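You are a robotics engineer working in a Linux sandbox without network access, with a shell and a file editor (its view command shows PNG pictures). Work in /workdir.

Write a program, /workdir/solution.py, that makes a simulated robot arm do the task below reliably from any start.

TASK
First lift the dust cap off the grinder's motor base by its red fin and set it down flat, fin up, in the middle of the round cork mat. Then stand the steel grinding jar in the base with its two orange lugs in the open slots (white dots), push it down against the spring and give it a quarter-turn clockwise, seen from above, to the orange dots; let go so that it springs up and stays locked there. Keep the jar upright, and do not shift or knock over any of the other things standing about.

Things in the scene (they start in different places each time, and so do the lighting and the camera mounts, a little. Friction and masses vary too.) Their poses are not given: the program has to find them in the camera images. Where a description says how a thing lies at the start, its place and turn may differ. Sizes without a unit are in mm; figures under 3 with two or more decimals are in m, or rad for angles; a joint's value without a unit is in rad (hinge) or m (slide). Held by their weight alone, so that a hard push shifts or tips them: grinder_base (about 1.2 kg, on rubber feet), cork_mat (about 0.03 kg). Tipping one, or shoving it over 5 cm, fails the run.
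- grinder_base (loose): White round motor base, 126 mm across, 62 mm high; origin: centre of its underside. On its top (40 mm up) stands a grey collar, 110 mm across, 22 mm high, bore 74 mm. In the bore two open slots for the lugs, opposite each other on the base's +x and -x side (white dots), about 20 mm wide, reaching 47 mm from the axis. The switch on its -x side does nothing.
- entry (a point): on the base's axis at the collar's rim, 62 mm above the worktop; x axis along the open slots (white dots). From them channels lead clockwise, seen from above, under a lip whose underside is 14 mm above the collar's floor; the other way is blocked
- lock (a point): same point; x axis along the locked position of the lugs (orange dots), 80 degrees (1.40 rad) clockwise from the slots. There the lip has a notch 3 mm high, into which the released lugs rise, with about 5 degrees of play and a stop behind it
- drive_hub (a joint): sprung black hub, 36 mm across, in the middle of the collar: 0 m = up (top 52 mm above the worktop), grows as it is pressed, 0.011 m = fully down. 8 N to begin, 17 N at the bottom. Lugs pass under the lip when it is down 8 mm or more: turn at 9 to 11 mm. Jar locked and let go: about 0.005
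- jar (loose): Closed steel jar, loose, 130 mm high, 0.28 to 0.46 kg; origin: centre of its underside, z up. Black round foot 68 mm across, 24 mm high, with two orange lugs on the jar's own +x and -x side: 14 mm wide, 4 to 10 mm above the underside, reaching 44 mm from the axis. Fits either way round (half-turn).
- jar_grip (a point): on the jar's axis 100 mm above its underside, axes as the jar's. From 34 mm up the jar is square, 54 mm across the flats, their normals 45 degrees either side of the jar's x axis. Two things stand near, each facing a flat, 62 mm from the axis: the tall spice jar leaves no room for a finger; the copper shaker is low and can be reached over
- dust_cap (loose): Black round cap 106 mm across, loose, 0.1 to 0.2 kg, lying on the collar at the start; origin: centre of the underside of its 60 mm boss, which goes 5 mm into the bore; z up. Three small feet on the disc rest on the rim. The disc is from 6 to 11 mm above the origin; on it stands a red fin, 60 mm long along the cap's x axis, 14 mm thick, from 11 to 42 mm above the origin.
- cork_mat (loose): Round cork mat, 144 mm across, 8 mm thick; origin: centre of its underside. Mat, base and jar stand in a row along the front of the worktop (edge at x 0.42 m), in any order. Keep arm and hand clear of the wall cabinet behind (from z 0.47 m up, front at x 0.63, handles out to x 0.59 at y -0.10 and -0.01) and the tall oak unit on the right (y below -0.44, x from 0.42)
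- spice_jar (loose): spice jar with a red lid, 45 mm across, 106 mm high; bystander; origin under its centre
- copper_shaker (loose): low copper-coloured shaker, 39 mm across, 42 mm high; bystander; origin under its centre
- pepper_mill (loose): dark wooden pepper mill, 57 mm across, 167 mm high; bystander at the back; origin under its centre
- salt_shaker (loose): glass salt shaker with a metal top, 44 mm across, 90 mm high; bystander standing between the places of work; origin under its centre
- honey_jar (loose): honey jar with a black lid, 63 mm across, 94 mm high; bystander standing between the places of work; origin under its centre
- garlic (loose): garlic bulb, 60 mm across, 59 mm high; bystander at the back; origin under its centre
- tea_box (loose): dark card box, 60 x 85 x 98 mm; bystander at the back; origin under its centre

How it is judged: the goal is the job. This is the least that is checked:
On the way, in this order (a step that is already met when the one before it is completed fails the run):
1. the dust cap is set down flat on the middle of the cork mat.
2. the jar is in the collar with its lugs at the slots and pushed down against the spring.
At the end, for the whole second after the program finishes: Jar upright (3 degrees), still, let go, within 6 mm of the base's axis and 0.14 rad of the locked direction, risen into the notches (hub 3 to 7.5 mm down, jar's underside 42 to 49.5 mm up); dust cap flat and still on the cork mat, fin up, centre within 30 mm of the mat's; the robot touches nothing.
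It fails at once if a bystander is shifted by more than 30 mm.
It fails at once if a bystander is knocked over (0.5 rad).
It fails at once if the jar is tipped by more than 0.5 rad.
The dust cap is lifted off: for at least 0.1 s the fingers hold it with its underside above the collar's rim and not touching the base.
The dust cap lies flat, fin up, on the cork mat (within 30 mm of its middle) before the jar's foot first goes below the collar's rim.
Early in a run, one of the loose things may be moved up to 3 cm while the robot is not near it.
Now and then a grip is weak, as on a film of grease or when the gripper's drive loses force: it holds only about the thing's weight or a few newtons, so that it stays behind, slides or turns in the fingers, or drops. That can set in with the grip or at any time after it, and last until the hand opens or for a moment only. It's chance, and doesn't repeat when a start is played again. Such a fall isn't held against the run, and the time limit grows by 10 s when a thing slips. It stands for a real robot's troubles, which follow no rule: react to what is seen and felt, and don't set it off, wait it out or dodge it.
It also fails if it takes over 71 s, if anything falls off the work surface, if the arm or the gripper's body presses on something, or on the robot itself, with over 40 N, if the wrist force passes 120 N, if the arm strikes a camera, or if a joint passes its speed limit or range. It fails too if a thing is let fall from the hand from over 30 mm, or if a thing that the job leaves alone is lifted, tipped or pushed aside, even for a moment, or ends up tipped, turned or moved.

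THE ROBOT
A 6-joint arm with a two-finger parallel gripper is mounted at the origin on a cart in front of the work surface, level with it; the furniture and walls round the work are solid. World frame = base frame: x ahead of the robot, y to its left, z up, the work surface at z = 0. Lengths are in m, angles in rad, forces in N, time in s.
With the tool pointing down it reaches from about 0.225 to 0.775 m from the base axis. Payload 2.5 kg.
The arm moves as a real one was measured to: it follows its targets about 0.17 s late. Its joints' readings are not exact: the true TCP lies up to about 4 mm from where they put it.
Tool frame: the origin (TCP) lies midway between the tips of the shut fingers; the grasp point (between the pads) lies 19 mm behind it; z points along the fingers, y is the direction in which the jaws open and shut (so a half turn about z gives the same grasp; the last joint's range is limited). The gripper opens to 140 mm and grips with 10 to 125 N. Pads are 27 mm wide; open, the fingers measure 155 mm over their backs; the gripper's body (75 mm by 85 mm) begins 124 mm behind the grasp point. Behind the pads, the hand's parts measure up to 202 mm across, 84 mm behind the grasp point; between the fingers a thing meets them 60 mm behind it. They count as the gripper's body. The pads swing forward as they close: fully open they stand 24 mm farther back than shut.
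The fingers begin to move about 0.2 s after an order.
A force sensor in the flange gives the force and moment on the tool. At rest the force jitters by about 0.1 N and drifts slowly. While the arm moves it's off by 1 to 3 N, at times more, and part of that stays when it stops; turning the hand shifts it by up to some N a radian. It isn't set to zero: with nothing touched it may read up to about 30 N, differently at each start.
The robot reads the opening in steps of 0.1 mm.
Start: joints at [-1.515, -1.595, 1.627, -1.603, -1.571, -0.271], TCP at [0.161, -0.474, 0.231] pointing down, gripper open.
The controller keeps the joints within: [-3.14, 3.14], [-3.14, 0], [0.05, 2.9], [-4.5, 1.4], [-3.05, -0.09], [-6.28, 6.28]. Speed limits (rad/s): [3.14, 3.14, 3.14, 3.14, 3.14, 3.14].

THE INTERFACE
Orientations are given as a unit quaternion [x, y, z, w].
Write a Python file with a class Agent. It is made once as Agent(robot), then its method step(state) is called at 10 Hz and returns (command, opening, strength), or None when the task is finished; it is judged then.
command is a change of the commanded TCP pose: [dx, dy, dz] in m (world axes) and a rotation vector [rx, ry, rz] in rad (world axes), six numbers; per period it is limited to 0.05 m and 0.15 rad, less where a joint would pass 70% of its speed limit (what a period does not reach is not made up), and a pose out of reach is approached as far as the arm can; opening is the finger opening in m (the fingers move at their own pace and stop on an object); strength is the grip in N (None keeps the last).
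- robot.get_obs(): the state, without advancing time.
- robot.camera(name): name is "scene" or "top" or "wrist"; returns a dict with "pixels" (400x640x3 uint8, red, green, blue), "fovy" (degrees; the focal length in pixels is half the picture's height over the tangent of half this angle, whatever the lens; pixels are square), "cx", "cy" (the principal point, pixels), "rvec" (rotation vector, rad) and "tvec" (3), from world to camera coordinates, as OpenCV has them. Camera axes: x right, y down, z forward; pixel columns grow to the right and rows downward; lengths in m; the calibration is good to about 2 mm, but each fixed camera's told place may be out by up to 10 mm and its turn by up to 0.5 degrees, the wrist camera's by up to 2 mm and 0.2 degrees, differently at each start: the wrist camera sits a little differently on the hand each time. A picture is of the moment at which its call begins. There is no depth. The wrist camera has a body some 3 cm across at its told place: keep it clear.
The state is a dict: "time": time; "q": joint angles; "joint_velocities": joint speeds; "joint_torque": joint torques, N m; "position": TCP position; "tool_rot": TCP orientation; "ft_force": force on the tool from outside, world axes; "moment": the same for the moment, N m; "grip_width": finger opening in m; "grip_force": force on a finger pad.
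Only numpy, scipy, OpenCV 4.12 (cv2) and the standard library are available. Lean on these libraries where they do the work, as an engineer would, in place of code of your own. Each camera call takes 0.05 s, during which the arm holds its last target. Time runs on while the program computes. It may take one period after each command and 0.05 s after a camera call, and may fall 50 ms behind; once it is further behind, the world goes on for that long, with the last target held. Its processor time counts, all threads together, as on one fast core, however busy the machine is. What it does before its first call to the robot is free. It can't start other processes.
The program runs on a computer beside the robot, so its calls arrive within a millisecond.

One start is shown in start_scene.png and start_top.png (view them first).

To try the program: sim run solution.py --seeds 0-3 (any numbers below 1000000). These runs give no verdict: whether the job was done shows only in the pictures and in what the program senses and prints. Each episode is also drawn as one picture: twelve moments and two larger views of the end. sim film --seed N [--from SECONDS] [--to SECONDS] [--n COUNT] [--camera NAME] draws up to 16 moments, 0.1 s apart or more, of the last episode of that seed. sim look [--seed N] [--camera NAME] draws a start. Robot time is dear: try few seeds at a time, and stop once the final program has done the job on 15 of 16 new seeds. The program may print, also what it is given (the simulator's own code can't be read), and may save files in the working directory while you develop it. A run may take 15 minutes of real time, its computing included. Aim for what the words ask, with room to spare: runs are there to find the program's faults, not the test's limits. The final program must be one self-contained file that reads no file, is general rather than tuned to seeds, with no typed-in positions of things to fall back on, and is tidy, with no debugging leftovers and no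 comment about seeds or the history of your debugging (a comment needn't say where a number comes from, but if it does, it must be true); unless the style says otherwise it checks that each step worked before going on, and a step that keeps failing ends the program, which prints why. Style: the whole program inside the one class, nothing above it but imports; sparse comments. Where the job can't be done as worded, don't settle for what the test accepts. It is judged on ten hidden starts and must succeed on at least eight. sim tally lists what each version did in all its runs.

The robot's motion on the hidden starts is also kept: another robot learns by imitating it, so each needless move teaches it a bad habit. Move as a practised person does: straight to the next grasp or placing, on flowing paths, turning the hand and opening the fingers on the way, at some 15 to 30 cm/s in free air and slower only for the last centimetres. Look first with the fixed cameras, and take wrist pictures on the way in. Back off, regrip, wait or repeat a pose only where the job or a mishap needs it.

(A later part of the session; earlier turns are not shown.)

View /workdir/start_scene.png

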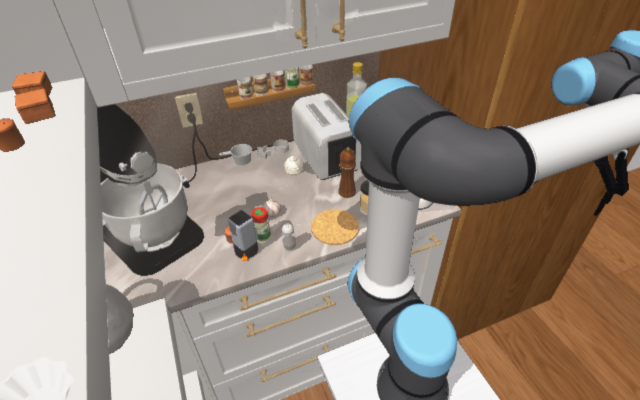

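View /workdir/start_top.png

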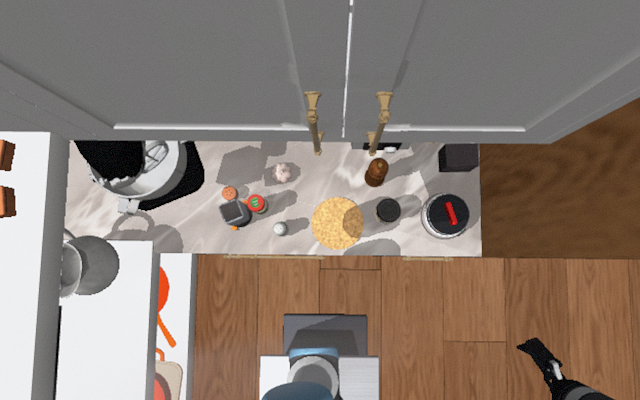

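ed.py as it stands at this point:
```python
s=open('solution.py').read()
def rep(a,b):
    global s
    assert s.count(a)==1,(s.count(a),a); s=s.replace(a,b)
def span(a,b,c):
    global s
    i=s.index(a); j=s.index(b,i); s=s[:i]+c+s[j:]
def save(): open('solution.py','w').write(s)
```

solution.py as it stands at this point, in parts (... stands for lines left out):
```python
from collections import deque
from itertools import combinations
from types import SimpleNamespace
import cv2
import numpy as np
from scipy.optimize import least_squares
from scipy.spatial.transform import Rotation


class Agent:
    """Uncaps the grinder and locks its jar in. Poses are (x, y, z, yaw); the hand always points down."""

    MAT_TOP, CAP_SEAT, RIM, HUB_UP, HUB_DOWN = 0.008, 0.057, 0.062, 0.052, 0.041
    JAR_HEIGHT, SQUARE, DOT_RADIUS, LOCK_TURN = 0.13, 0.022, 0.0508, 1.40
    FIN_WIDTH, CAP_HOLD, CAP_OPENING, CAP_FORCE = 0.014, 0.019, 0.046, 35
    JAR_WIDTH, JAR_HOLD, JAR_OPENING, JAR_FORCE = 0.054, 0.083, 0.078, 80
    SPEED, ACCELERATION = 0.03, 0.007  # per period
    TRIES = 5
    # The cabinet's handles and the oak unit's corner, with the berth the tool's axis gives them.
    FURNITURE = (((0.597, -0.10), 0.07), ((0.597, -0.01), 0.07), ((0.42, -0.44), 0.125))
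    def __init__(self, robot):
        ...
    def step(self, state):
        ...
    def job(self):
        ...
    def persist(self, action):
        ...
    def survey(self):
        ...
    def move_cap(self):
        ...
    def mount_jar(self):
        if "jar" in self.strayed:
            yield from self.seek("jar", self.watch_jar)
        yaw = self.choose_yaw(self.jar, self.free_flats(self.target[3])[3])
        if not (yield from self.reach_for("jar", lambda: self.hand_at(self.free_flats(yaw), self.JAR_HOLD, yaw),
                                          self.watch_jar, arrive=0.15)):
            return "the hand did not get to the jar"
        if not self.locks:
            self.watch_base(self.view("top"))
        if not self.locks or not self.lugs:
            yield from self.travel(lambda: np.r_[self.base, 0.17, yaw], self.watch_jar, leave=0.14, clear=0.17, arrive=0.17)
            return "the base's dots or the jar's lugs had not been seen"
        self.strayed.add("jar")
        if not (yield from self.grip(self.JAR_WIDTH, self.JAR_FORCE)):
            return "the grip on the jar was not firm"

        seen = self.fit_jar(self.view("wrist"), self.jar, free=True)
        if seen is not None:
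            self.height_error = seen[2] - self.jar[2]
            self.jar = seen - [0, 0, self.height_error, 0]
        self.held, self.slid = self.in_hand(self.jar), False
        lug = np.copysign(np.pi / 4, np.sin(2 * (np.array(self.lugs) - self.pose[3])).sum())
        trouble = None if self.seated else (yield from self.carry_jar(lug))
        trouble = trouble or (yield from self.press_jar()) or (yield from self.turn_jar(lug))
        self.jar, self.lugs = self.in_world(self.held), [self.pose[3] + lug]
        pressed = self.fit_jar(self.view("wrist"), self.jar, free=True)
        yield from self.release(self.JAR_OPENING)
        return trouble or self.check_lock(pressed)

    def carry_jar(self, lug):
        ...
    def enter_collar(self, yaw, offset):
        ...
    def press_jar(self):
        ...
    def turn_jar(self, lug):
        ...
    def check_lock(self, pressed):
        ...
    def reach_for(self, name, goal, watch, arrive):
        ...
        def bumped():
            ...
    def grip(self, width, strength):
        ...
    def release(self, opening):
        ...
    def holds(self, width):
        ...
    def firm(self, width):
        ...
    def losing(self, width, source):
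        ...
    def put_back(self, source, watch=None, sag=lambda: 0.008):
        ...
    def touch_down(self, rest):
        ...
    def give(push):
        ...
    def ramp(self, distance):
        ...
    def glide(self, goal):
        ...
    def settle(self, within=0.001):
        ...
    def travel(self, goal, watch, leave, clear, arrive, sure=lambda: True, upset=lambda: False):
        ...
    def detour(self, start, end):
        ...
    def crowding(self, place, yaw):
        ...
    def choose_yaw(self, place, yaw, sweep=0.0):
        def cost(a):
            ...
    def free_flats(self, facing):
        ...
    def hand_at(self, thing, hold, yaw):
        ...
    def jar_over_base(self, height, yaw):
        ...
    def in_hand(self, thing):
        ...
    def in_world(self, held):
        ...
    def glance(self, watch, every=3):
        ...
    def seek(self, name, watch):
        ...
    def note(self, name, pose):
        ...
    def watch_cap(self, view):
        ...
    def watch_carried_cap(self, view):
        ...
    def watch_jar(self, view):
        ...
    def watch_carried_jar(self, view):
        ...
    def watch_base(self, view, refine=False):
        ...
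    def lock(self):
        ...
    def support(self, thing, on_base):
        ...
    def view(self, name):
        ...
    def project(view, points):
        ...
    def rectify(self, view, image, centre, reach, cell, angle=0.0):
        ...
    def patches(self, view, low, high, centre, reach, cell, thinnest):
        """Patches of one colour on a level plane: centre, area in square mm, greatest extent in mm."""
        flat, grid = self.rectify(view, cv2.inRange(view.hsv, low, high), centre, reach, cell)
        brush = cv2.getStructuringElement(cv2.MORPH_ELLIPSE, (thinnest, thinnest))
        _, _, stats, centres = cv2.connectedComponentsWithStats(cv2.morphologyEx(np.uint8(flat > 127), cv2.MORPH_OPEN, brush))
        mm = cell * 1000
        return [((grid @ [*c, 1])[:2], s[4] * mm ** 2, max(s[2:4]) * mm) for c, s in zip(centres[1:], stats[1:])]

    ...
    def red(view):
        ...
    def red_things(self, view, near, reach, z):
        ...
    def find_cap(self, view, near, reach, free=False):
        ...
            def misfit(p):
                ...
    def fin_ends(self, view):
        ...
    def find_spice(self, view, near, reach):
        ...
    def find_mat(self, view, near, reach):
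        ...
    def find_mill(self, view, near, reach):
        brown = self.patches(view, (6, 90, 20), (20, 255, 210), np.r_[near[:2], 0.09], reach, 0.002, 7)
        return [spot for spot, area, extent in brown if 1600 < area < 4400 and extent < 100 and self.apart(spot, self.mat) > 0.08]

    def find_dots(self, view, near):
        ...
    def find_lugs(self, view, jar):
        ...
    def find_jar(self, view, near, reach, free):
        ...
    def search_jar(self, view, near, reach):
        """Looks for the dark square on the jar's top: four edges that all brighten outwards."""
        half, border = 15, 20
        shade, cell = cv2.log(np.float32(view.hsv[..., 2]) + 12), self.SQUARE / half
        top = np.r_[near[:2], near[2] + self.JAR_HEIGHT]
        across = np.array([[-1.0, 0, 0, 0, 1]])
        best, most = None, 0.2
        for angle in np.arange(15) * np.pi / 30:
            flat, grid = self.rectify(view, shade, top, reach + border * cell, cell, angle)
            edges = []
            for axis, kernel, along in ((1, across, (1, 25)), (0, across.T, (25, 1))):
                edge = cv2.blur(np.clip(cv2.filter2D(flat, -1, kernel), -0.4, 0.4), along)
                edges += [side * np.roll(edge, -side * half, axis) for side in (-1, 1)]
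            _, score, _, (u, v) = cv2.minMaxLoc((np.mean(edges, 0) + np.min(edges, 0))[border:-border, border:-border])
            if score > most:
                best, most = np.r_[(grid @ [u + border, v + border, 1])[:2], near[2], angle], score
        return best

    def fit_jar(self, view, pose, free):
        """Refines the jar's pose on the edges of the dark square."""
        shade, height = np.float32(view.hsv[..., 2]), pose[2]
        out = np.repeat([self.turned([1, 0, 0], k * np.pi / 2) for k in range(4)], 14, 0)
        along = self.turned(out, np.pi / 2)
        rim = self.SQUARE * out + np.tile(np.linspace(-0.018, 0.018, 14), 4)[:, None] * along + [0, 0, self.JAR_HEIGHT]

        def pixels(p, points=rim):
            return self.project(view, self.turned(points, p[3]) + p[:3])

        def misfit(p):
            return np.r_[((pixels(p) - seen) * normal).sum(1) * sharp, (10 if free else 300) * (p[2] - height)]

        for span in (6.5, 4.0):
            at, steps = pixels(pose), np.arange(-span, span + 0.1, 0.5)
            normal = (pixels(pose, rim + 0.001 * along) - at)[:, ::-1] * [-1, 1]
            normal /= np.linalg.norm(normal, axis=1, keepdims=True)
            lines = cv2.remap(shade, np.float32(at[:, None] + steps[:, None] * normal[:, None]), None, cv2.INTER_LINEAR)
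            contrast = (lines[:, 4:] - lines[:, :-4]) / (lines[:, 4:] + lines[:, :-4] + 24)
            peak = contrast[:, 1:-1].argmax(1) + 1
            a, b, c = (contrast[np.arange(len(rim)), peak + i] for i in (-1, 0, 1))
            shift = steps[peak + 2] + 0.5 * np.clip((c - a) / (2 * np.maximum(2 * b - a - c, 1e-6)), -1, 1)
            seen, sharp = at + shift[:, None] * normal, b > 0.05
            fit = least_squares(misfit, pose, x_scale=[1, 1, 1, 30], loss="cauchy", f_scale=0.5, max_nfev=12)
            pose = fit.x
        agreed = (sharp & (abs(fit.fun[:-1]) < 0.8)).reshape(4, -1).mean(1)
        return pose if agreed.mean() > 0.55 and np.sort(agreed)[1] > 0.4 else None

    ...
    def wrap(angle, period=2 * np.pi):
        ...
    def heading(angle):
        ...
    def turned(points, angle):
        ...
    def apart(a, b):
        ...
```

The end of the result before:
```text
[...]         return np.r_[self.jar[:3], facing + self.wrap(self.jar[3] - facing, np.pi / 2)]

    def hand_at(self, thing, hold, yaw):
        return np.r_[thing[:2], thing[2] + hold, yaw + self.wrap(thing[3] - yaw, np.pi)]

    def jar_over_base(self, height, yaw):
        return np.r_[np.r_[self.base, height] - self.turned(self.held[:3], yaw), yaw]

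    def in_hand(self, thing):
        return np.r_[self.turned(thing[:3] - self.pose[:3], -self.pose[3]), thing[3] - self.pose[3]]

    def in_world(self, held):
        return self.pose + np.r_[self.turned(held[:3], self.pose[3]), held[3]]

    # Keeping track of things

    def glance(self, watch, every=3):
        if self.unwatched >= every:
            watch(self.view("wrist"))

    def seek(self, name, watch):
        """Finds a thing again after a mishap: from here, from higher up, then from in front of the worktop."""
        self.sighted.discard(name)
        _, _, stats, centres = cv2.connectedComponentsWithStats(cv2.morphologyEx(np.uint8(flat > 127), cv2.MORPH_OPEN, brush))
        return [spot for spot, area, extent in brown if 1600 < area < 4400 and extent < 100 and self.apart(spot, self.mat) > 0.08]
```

```bash
cd /workdir; python3 - <<'E'
from ed import *
rep('''        _, _, stats, centres = cv2.connectedComponentsWithStats(cv2.morphologyEx(np.uint8(flat > 127), cv2.MORPH_OPEN, brush))
''','''        mask = cv2.morphologyEx(np.uint8(flat > 127), cv2.MORPH_OPEN, brush)
        _, _, stats, centres = cv2.connectedComponentsWithStats(mask)
''')
rep("in brown if 1600","in brown\n                if 1600")
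rep('''            yield from self.seek("jar", self.watch_jar)
''','''            yield from self.seek("jar", self.watch_jar)
            self.seated = self.seated and self.apart(self.jar, self.base) < 0.015
''')
rep("    JAR_HEIGHT, SQUARE, DOT_RADIUS","    JAR_HEIGHT, HALF_SQUARE, DOT_RADIUS")
save()
s=open('solution.py').read().replace("self.SQUARE","self.HALF_SQUARE");open('solution.py','w').write(s)
E
sim run solution.py --seeds 500-507 | sed 's/(forces smoothed.*limit)//' | grep -v printed:; sim film --seed 500 --camera top --n 2
```

```text
seed 500: ran (24.25 s)
  peaks : {'wrist_N': 22.0, 'joint_speed': 0.3}
    Done: the cap is on the mat and the jar is locked.
seed 501: ran (23.25 s)
  peaks : {'wrist_N': 25.69, 'joint_speed': 0.45}
    Done: the cap is on the mat and the jar is locked.
seed 502: ran (24.5 s)
  peaks : {'wrist_N': 26.29, 'joint_speed': 0.42}
    At 6.2 s the cap slipped.
    Done: the cap is on the mat and the jar is locked.
seed 503: ran (22.25 s)
  peaks : {'wrist_N': 24.03, 'joint_speed': 0.42}
    Done: the cap is on the mat and the jar is locked.
seed 504: ran (23.2 s)
  peaks : {'wrist_N': 19.95, 'joint_speed': 0.42}
    Done: the cap is on the mat and the jar is locked.
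seed 505: ran (23.65 s)
  peaks : {'wrist_N': 26.76, 'joint_speed': 0.48}
    Done: the cap is on the mat and the jar is locked.
seed 506: ran (22.4 s)
  peaks : {'wrist_N': 26.21, 'joint_speed': 0.3}
    Done: the cap is on the mat and the jar is locked.
seed 507: ran (28.15 s)
  peaks : {'wrist_N': 25.97, 'joint_speed': 0.48}
    At 20.9 s the jar slipped while being pressed.
    Done: the cap is on the mat and the jar is locked.
seed 500 drawn, picture: /workdir/pics/film_80_500.png
seed 501 drawn, picture: /workdir/pics/film_80_501.png
seed 502 drawn, picture: /workdir/pics/film_80_502.png
seed 503 drawn, picture: /workdir/pics/film_80_503.png
seed 504 drawn, picture: /workdir/pics/film_80_504.png
seed 505 drawn, picture: /workdir/pics/film_80_505.png
seed 506 drawn, picture: /workdir/pics/film_80_506.png
seed 507 drawn, picture: /workdir/pics/film_80_507.png
8 run
picture: /workdir/pics/part_0_500.png
```

```bash
cd /workdir; sim run solution.py --seeds 508-515 | sed 's/(forces smoothed.*limit)//' | grep -v -e printed: -e drawn; for s in $(seq 500 515); do p=$(sim film --seed $s --camera top --n 2 | awk '{print $2}'); cp $p d/top$s.png; done; python3 -c "
import cv2;print(cv2.imread('d/top500.png').shape)"; sim film --seed 507 --camera wrist --from 16 --to 27 --n 16
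```

View /workdir/d/top500.png

```text
seed 508: ran (23.85 s)
  peaks : {'wrist_N': 26.3, 'joint_speed': 0.3}
    Done: the cap is on the mat and the jar is locked.
seed 509: ran (23.2 s)
  peaks : {'wrist_N': 27.3, 'joint_speed': 0.3}
    Done: the cap is on the mat and the jar is locked.
seed 510: ran (22.95 s)
  peaks : {'wrist_N': 26.99, 'joint_speed': 0.3}
    Done: the cap is on the mat and the jar is locked.
seed 511: ran (23.85 s)
  peaks : {'wrist_N': 21.26, 'joint_speed': 0.43}
    Done: the cap is on the mat and the jar is locked.
seed 512: ran (21.85 s)
  peaks : {'wrist_N': 24.31, 'joint_speed': 0.3}
    Done: the cap is on the mat and the jar is locked.
seed 513: ran (23.5 s)
  peaks : {'wrist_N': 27.04, 'joint_speed': 0.31}
    Done: the cap is on the mat and the jar is locked.
seed 514: ran (21.65 s)
  peaks : {'wrist_N': 24.97, 'joint_speed': 0.3}
    Done: the cap is on the mat and the jar is locked.
seed 515: ran (23.9 s)
  peaks : {'wrist_N': 22.3, 'joint_speed': 0.3}
    Done: the cap is on the mat and the jar is locked.
8 run
(450, 1200, 3)
picture: /workdir/pics/part_17_507.png
```

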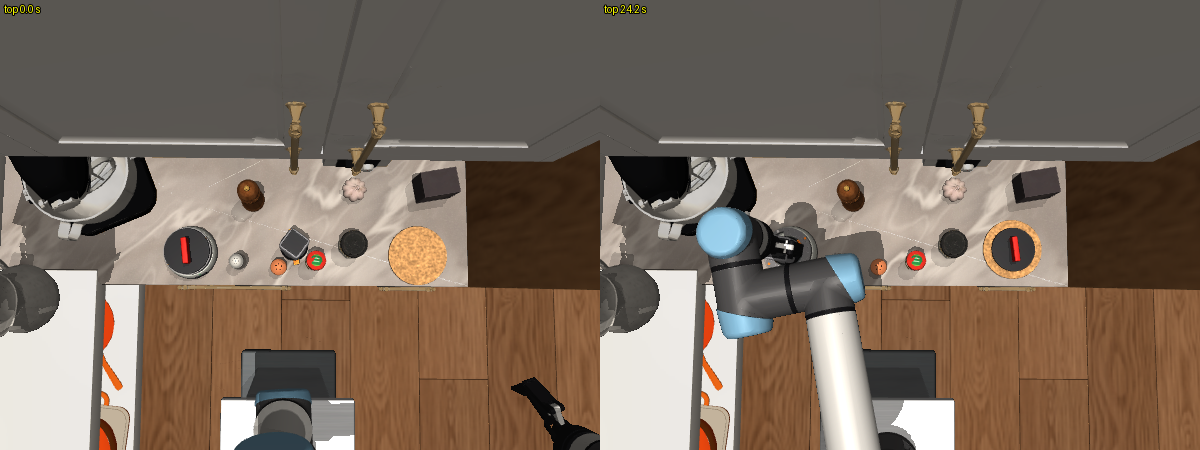

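```bash
cd /workdir; python3 - <<'E'
import cv2,numpy as np,glob
I=[]
for s in range(500,516):
    t=cv2.imread(f'd/top{s}.png',0);a,b=t[160:300,130:490],t[160:300,730:1090]
    w=cv2.imread(sorted(glob.glob(f'pics/film_*_{s}.png'))[-1])[675+110:675+348,160:500]
    r=np.hstack([cv2.resize(np.dstack([b,b,a]),(612,238)),w]);cv2.putText(r,str(s),(5,25),0,.9,(0,255,255),2);I.append(r)
cv2.imwrite('d/T.png',np.vstack([np.hstack(I[i:i+2]) for i in range(0,16,2)]))
E
sim tally; grep -nE "seed|pickle|open\(|dbg" solution.py
```

View /workdir/d/T.png

View /workdir/pics/part_17_507.png

```text
version 1, cap0.py: 8 runs, on seeds 0-7; peak wrist force 0 N, highest fall 0 mm, largest shift of a thing to be left alone 1 mm
version 2, ex1.py: 1 runs, on seeds 2; peak wrist force 18 N, highest fall 0 mm, largest shift of a thing to be left alone 0 mm
version 3, cap0.py: 32 runs, on seeds 8-39; peak wrist force 0 N, highest fall 0 mm, largest shift of a thing to be left alone 1 mm
version 4, dev.py: 7 runs, on seeds 0,2,5-6,15,20,33; peak wrist force 29 N, highest fall 0 mm, largest shift of a thing to be left alone 0 mm
version 5, dev.py: 6 runs, on seeds 5,7,12,15,27,36; peak wrist force 29 N, highest fall 0 mm, largest shift of a thing to be left alone 0 mm
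version 6, dev.py: 6 runs, on seeds 100-105; peak wrist force 28 N, highest fall 0 mm, largest shift of a thing to be left alone 0 mm
version 7, dev.py: 7 runs, on seeds 1,3-4,8-11; peak wrist force 29 N, highest fall 941 mm, largest shift of a thing to be left alone 1073 mm
version 8, dev.py: 5 runs, on seeds 13-14,16-18; peak wrist force 27 N, highest fall 63 mm, largest shift of a thing to be left alone 0 mm
version 9, solution.py as it stands: 16 runs, on seeds 500-515; peak wrist force 27 N, highest fall 8 mm, largest shift of a thing to be left alone 0 mm
```

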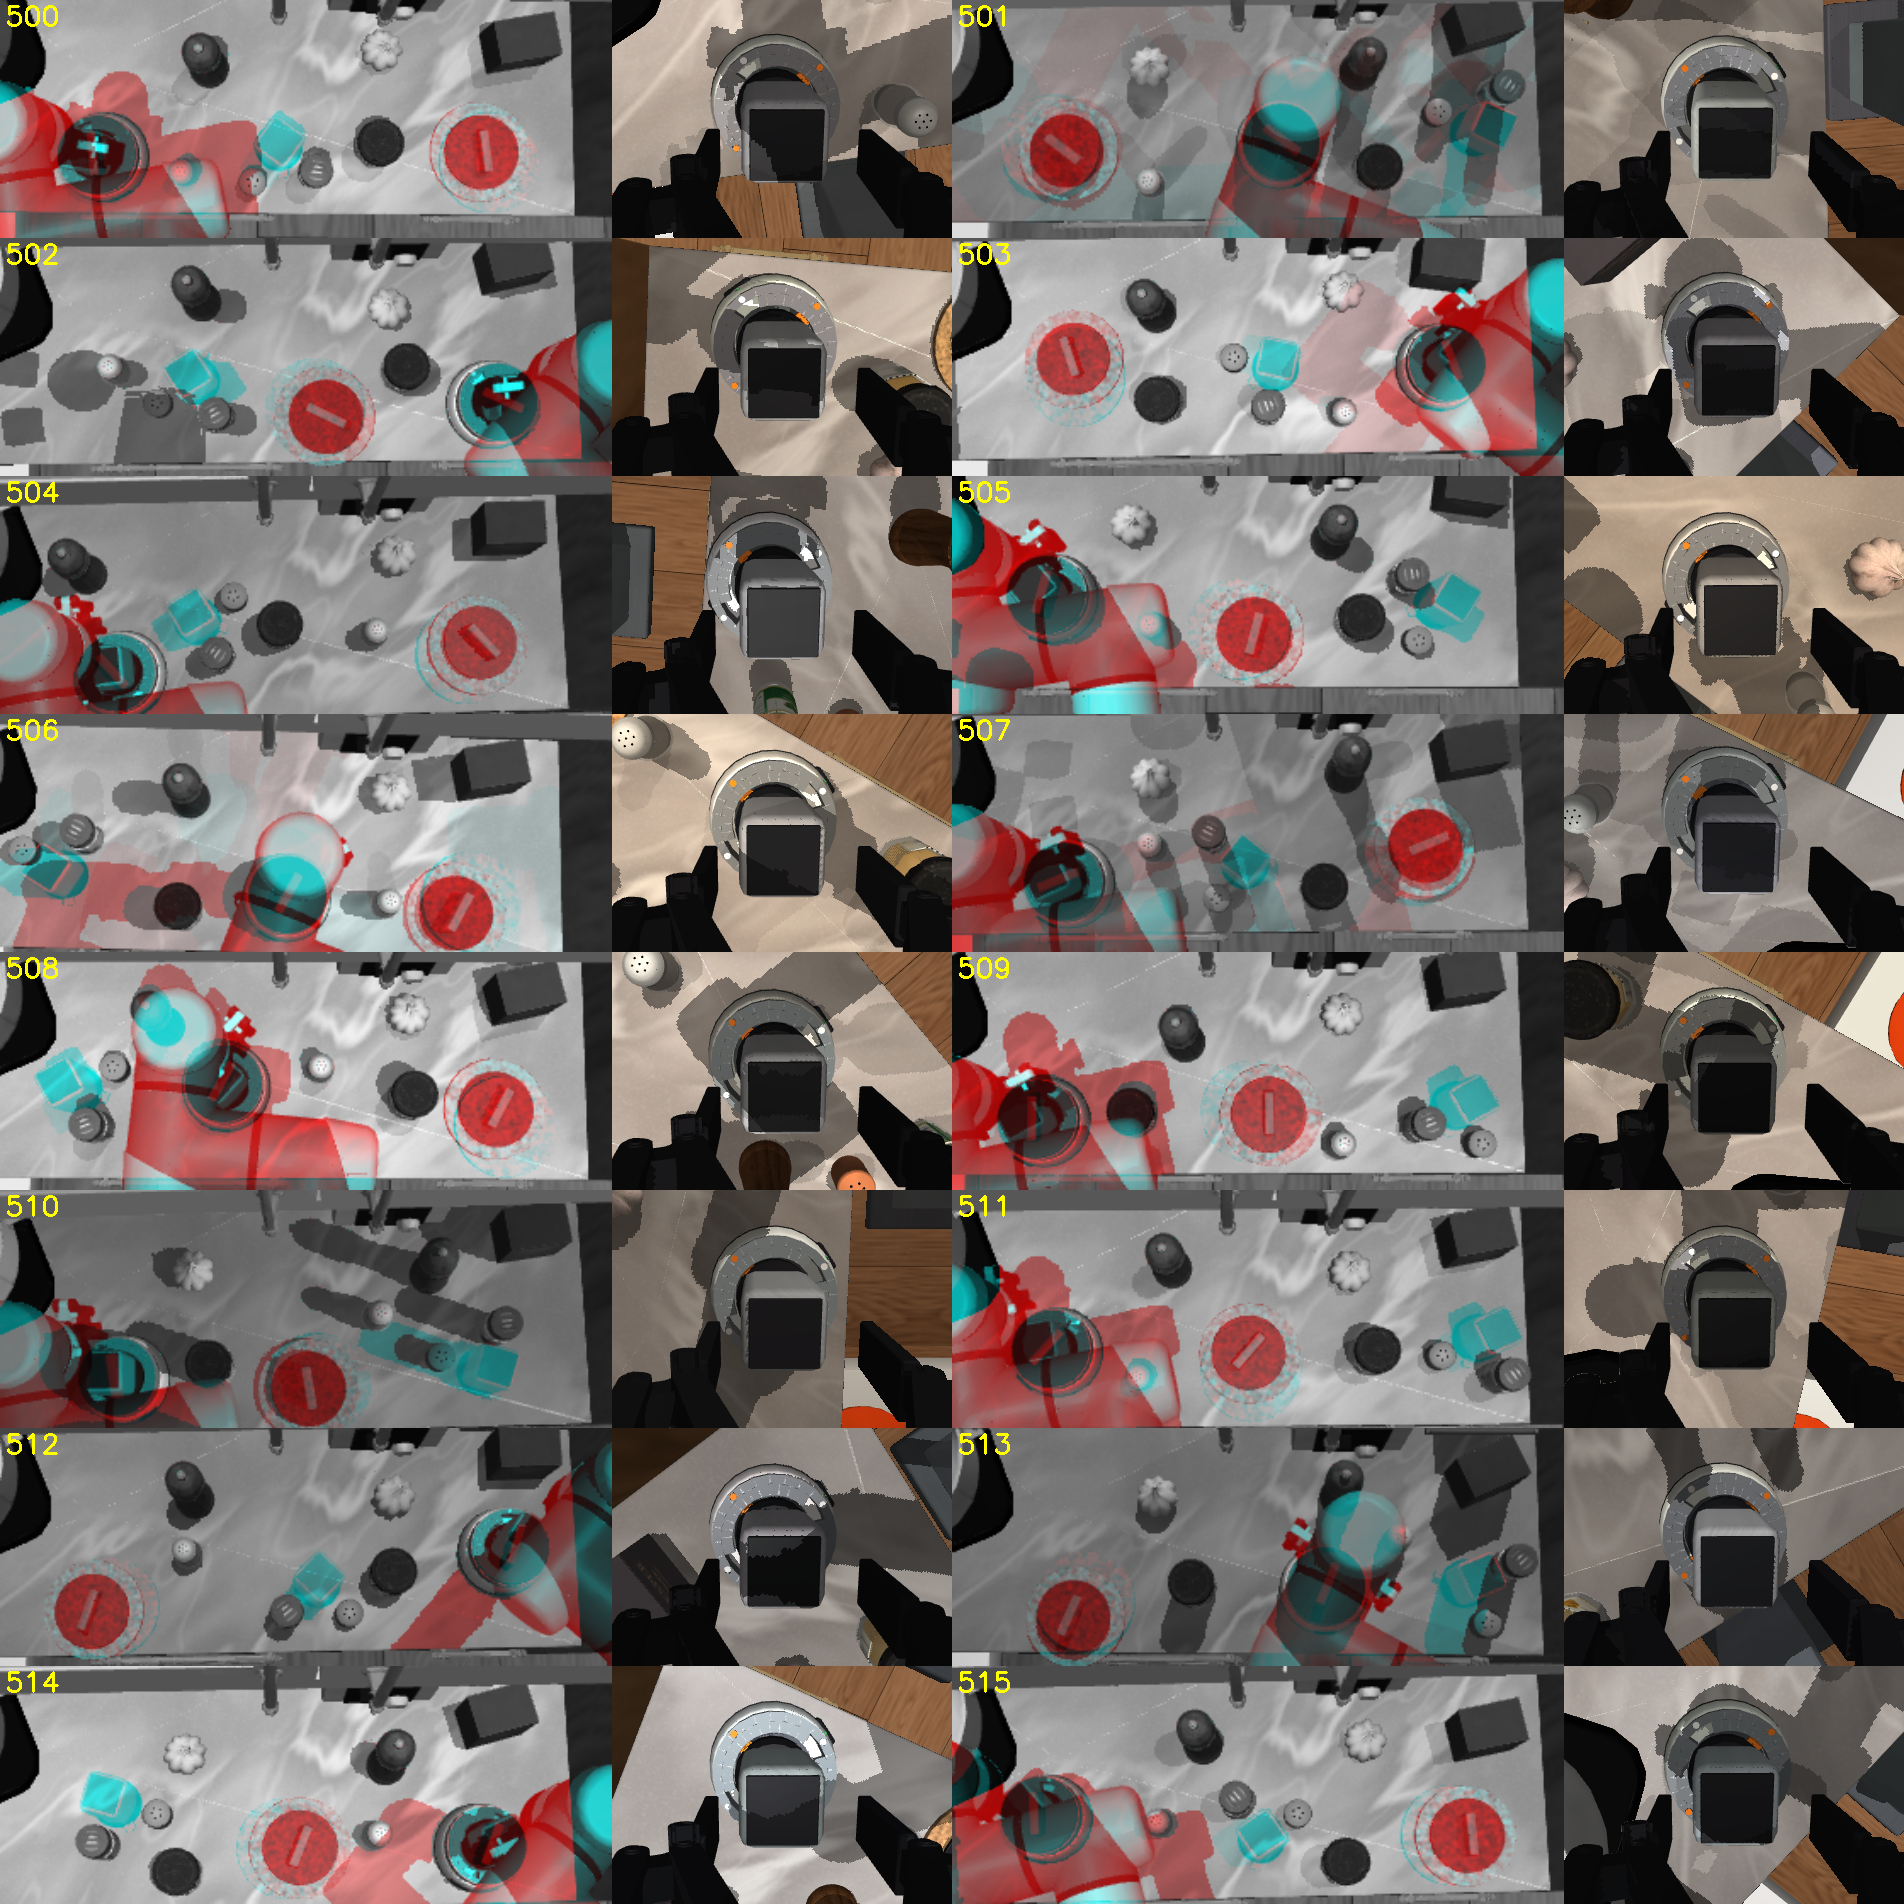

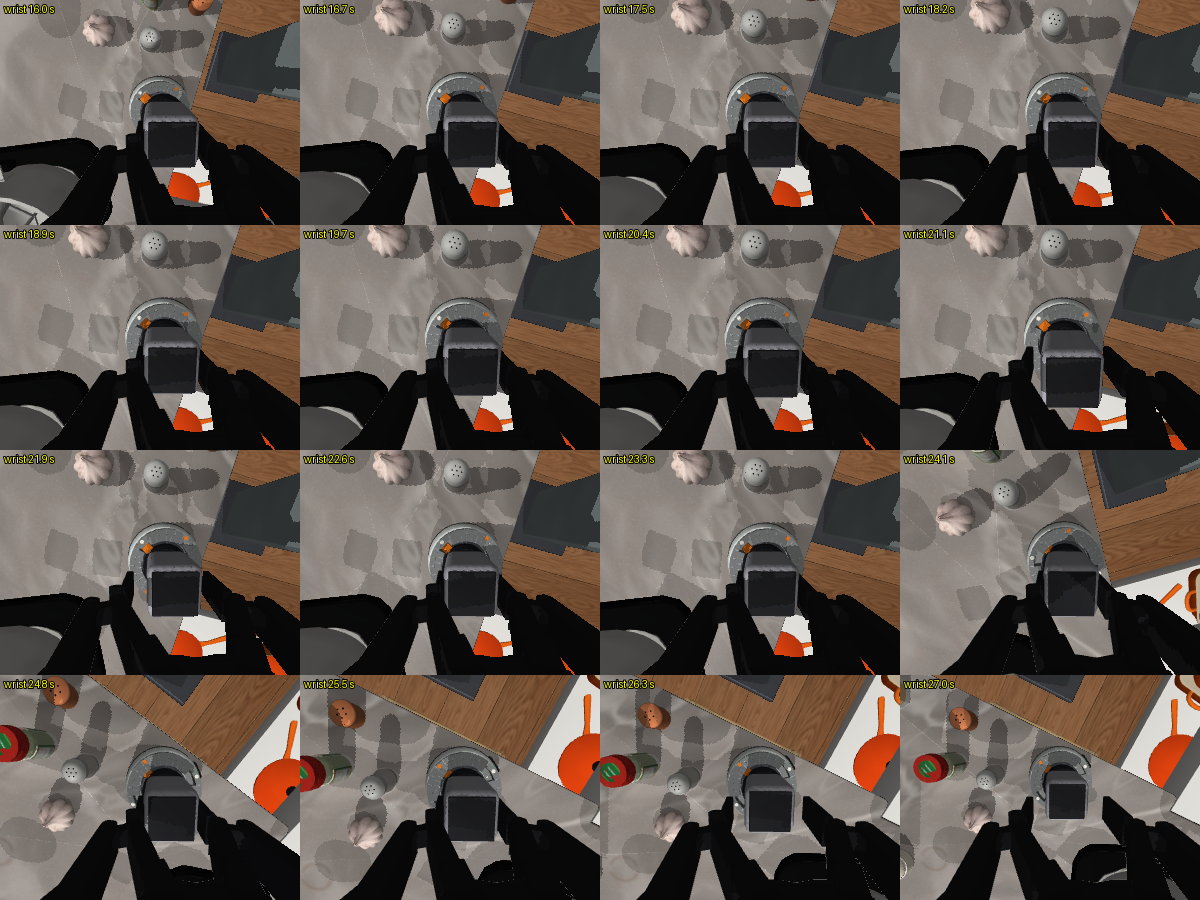

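```bash
cd /workdir; cp $(sim film --seed 502 --camera wrist --from 3.2 --to 7.0 --n 16 | awk '{print $2}') d/T.png; sim tally | tail -1
```

View /workdir/d/T.png

```text
version 9, solution.py as it stands: 16 runs, on seeds 500-515; peak wrist force 27 N, highest fall 8 mm, largest shift of a thing to be left alone 0 mm
```

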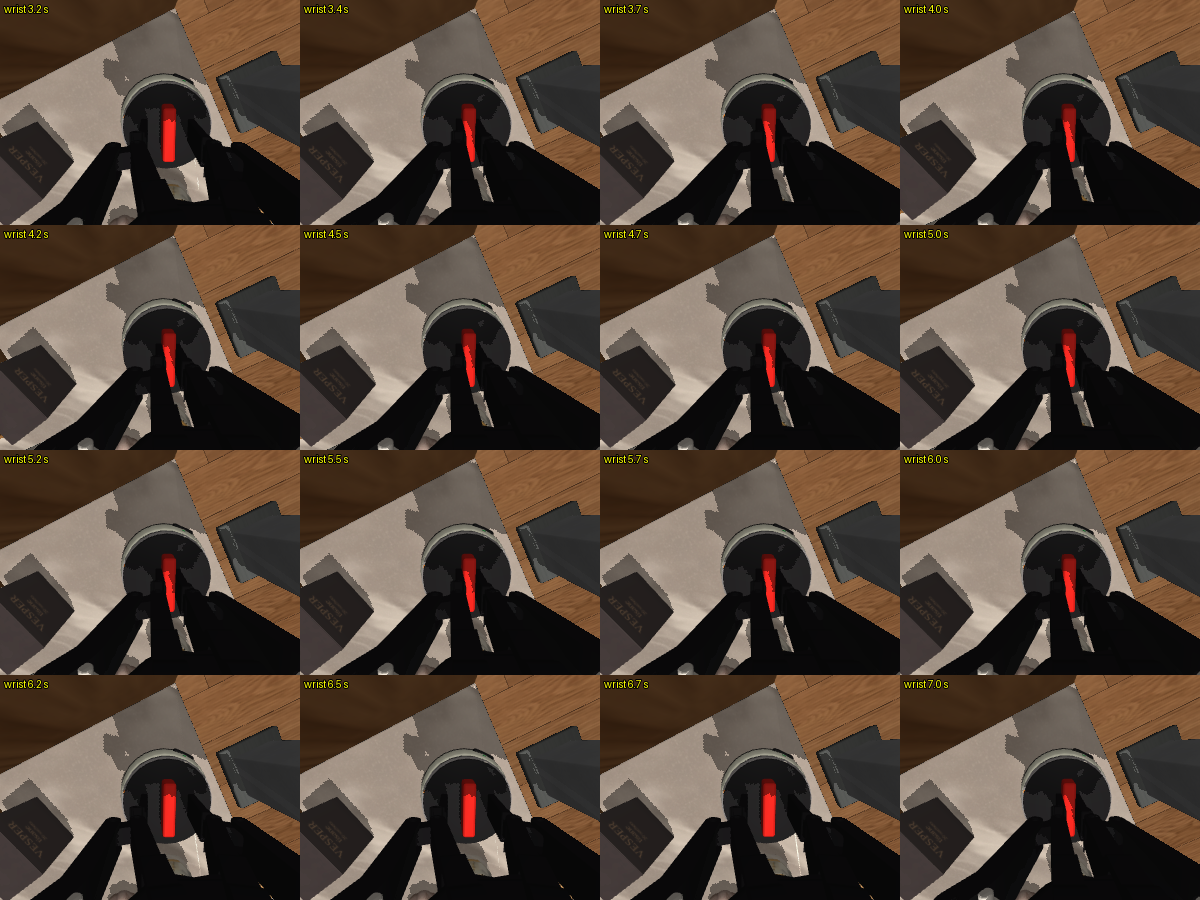

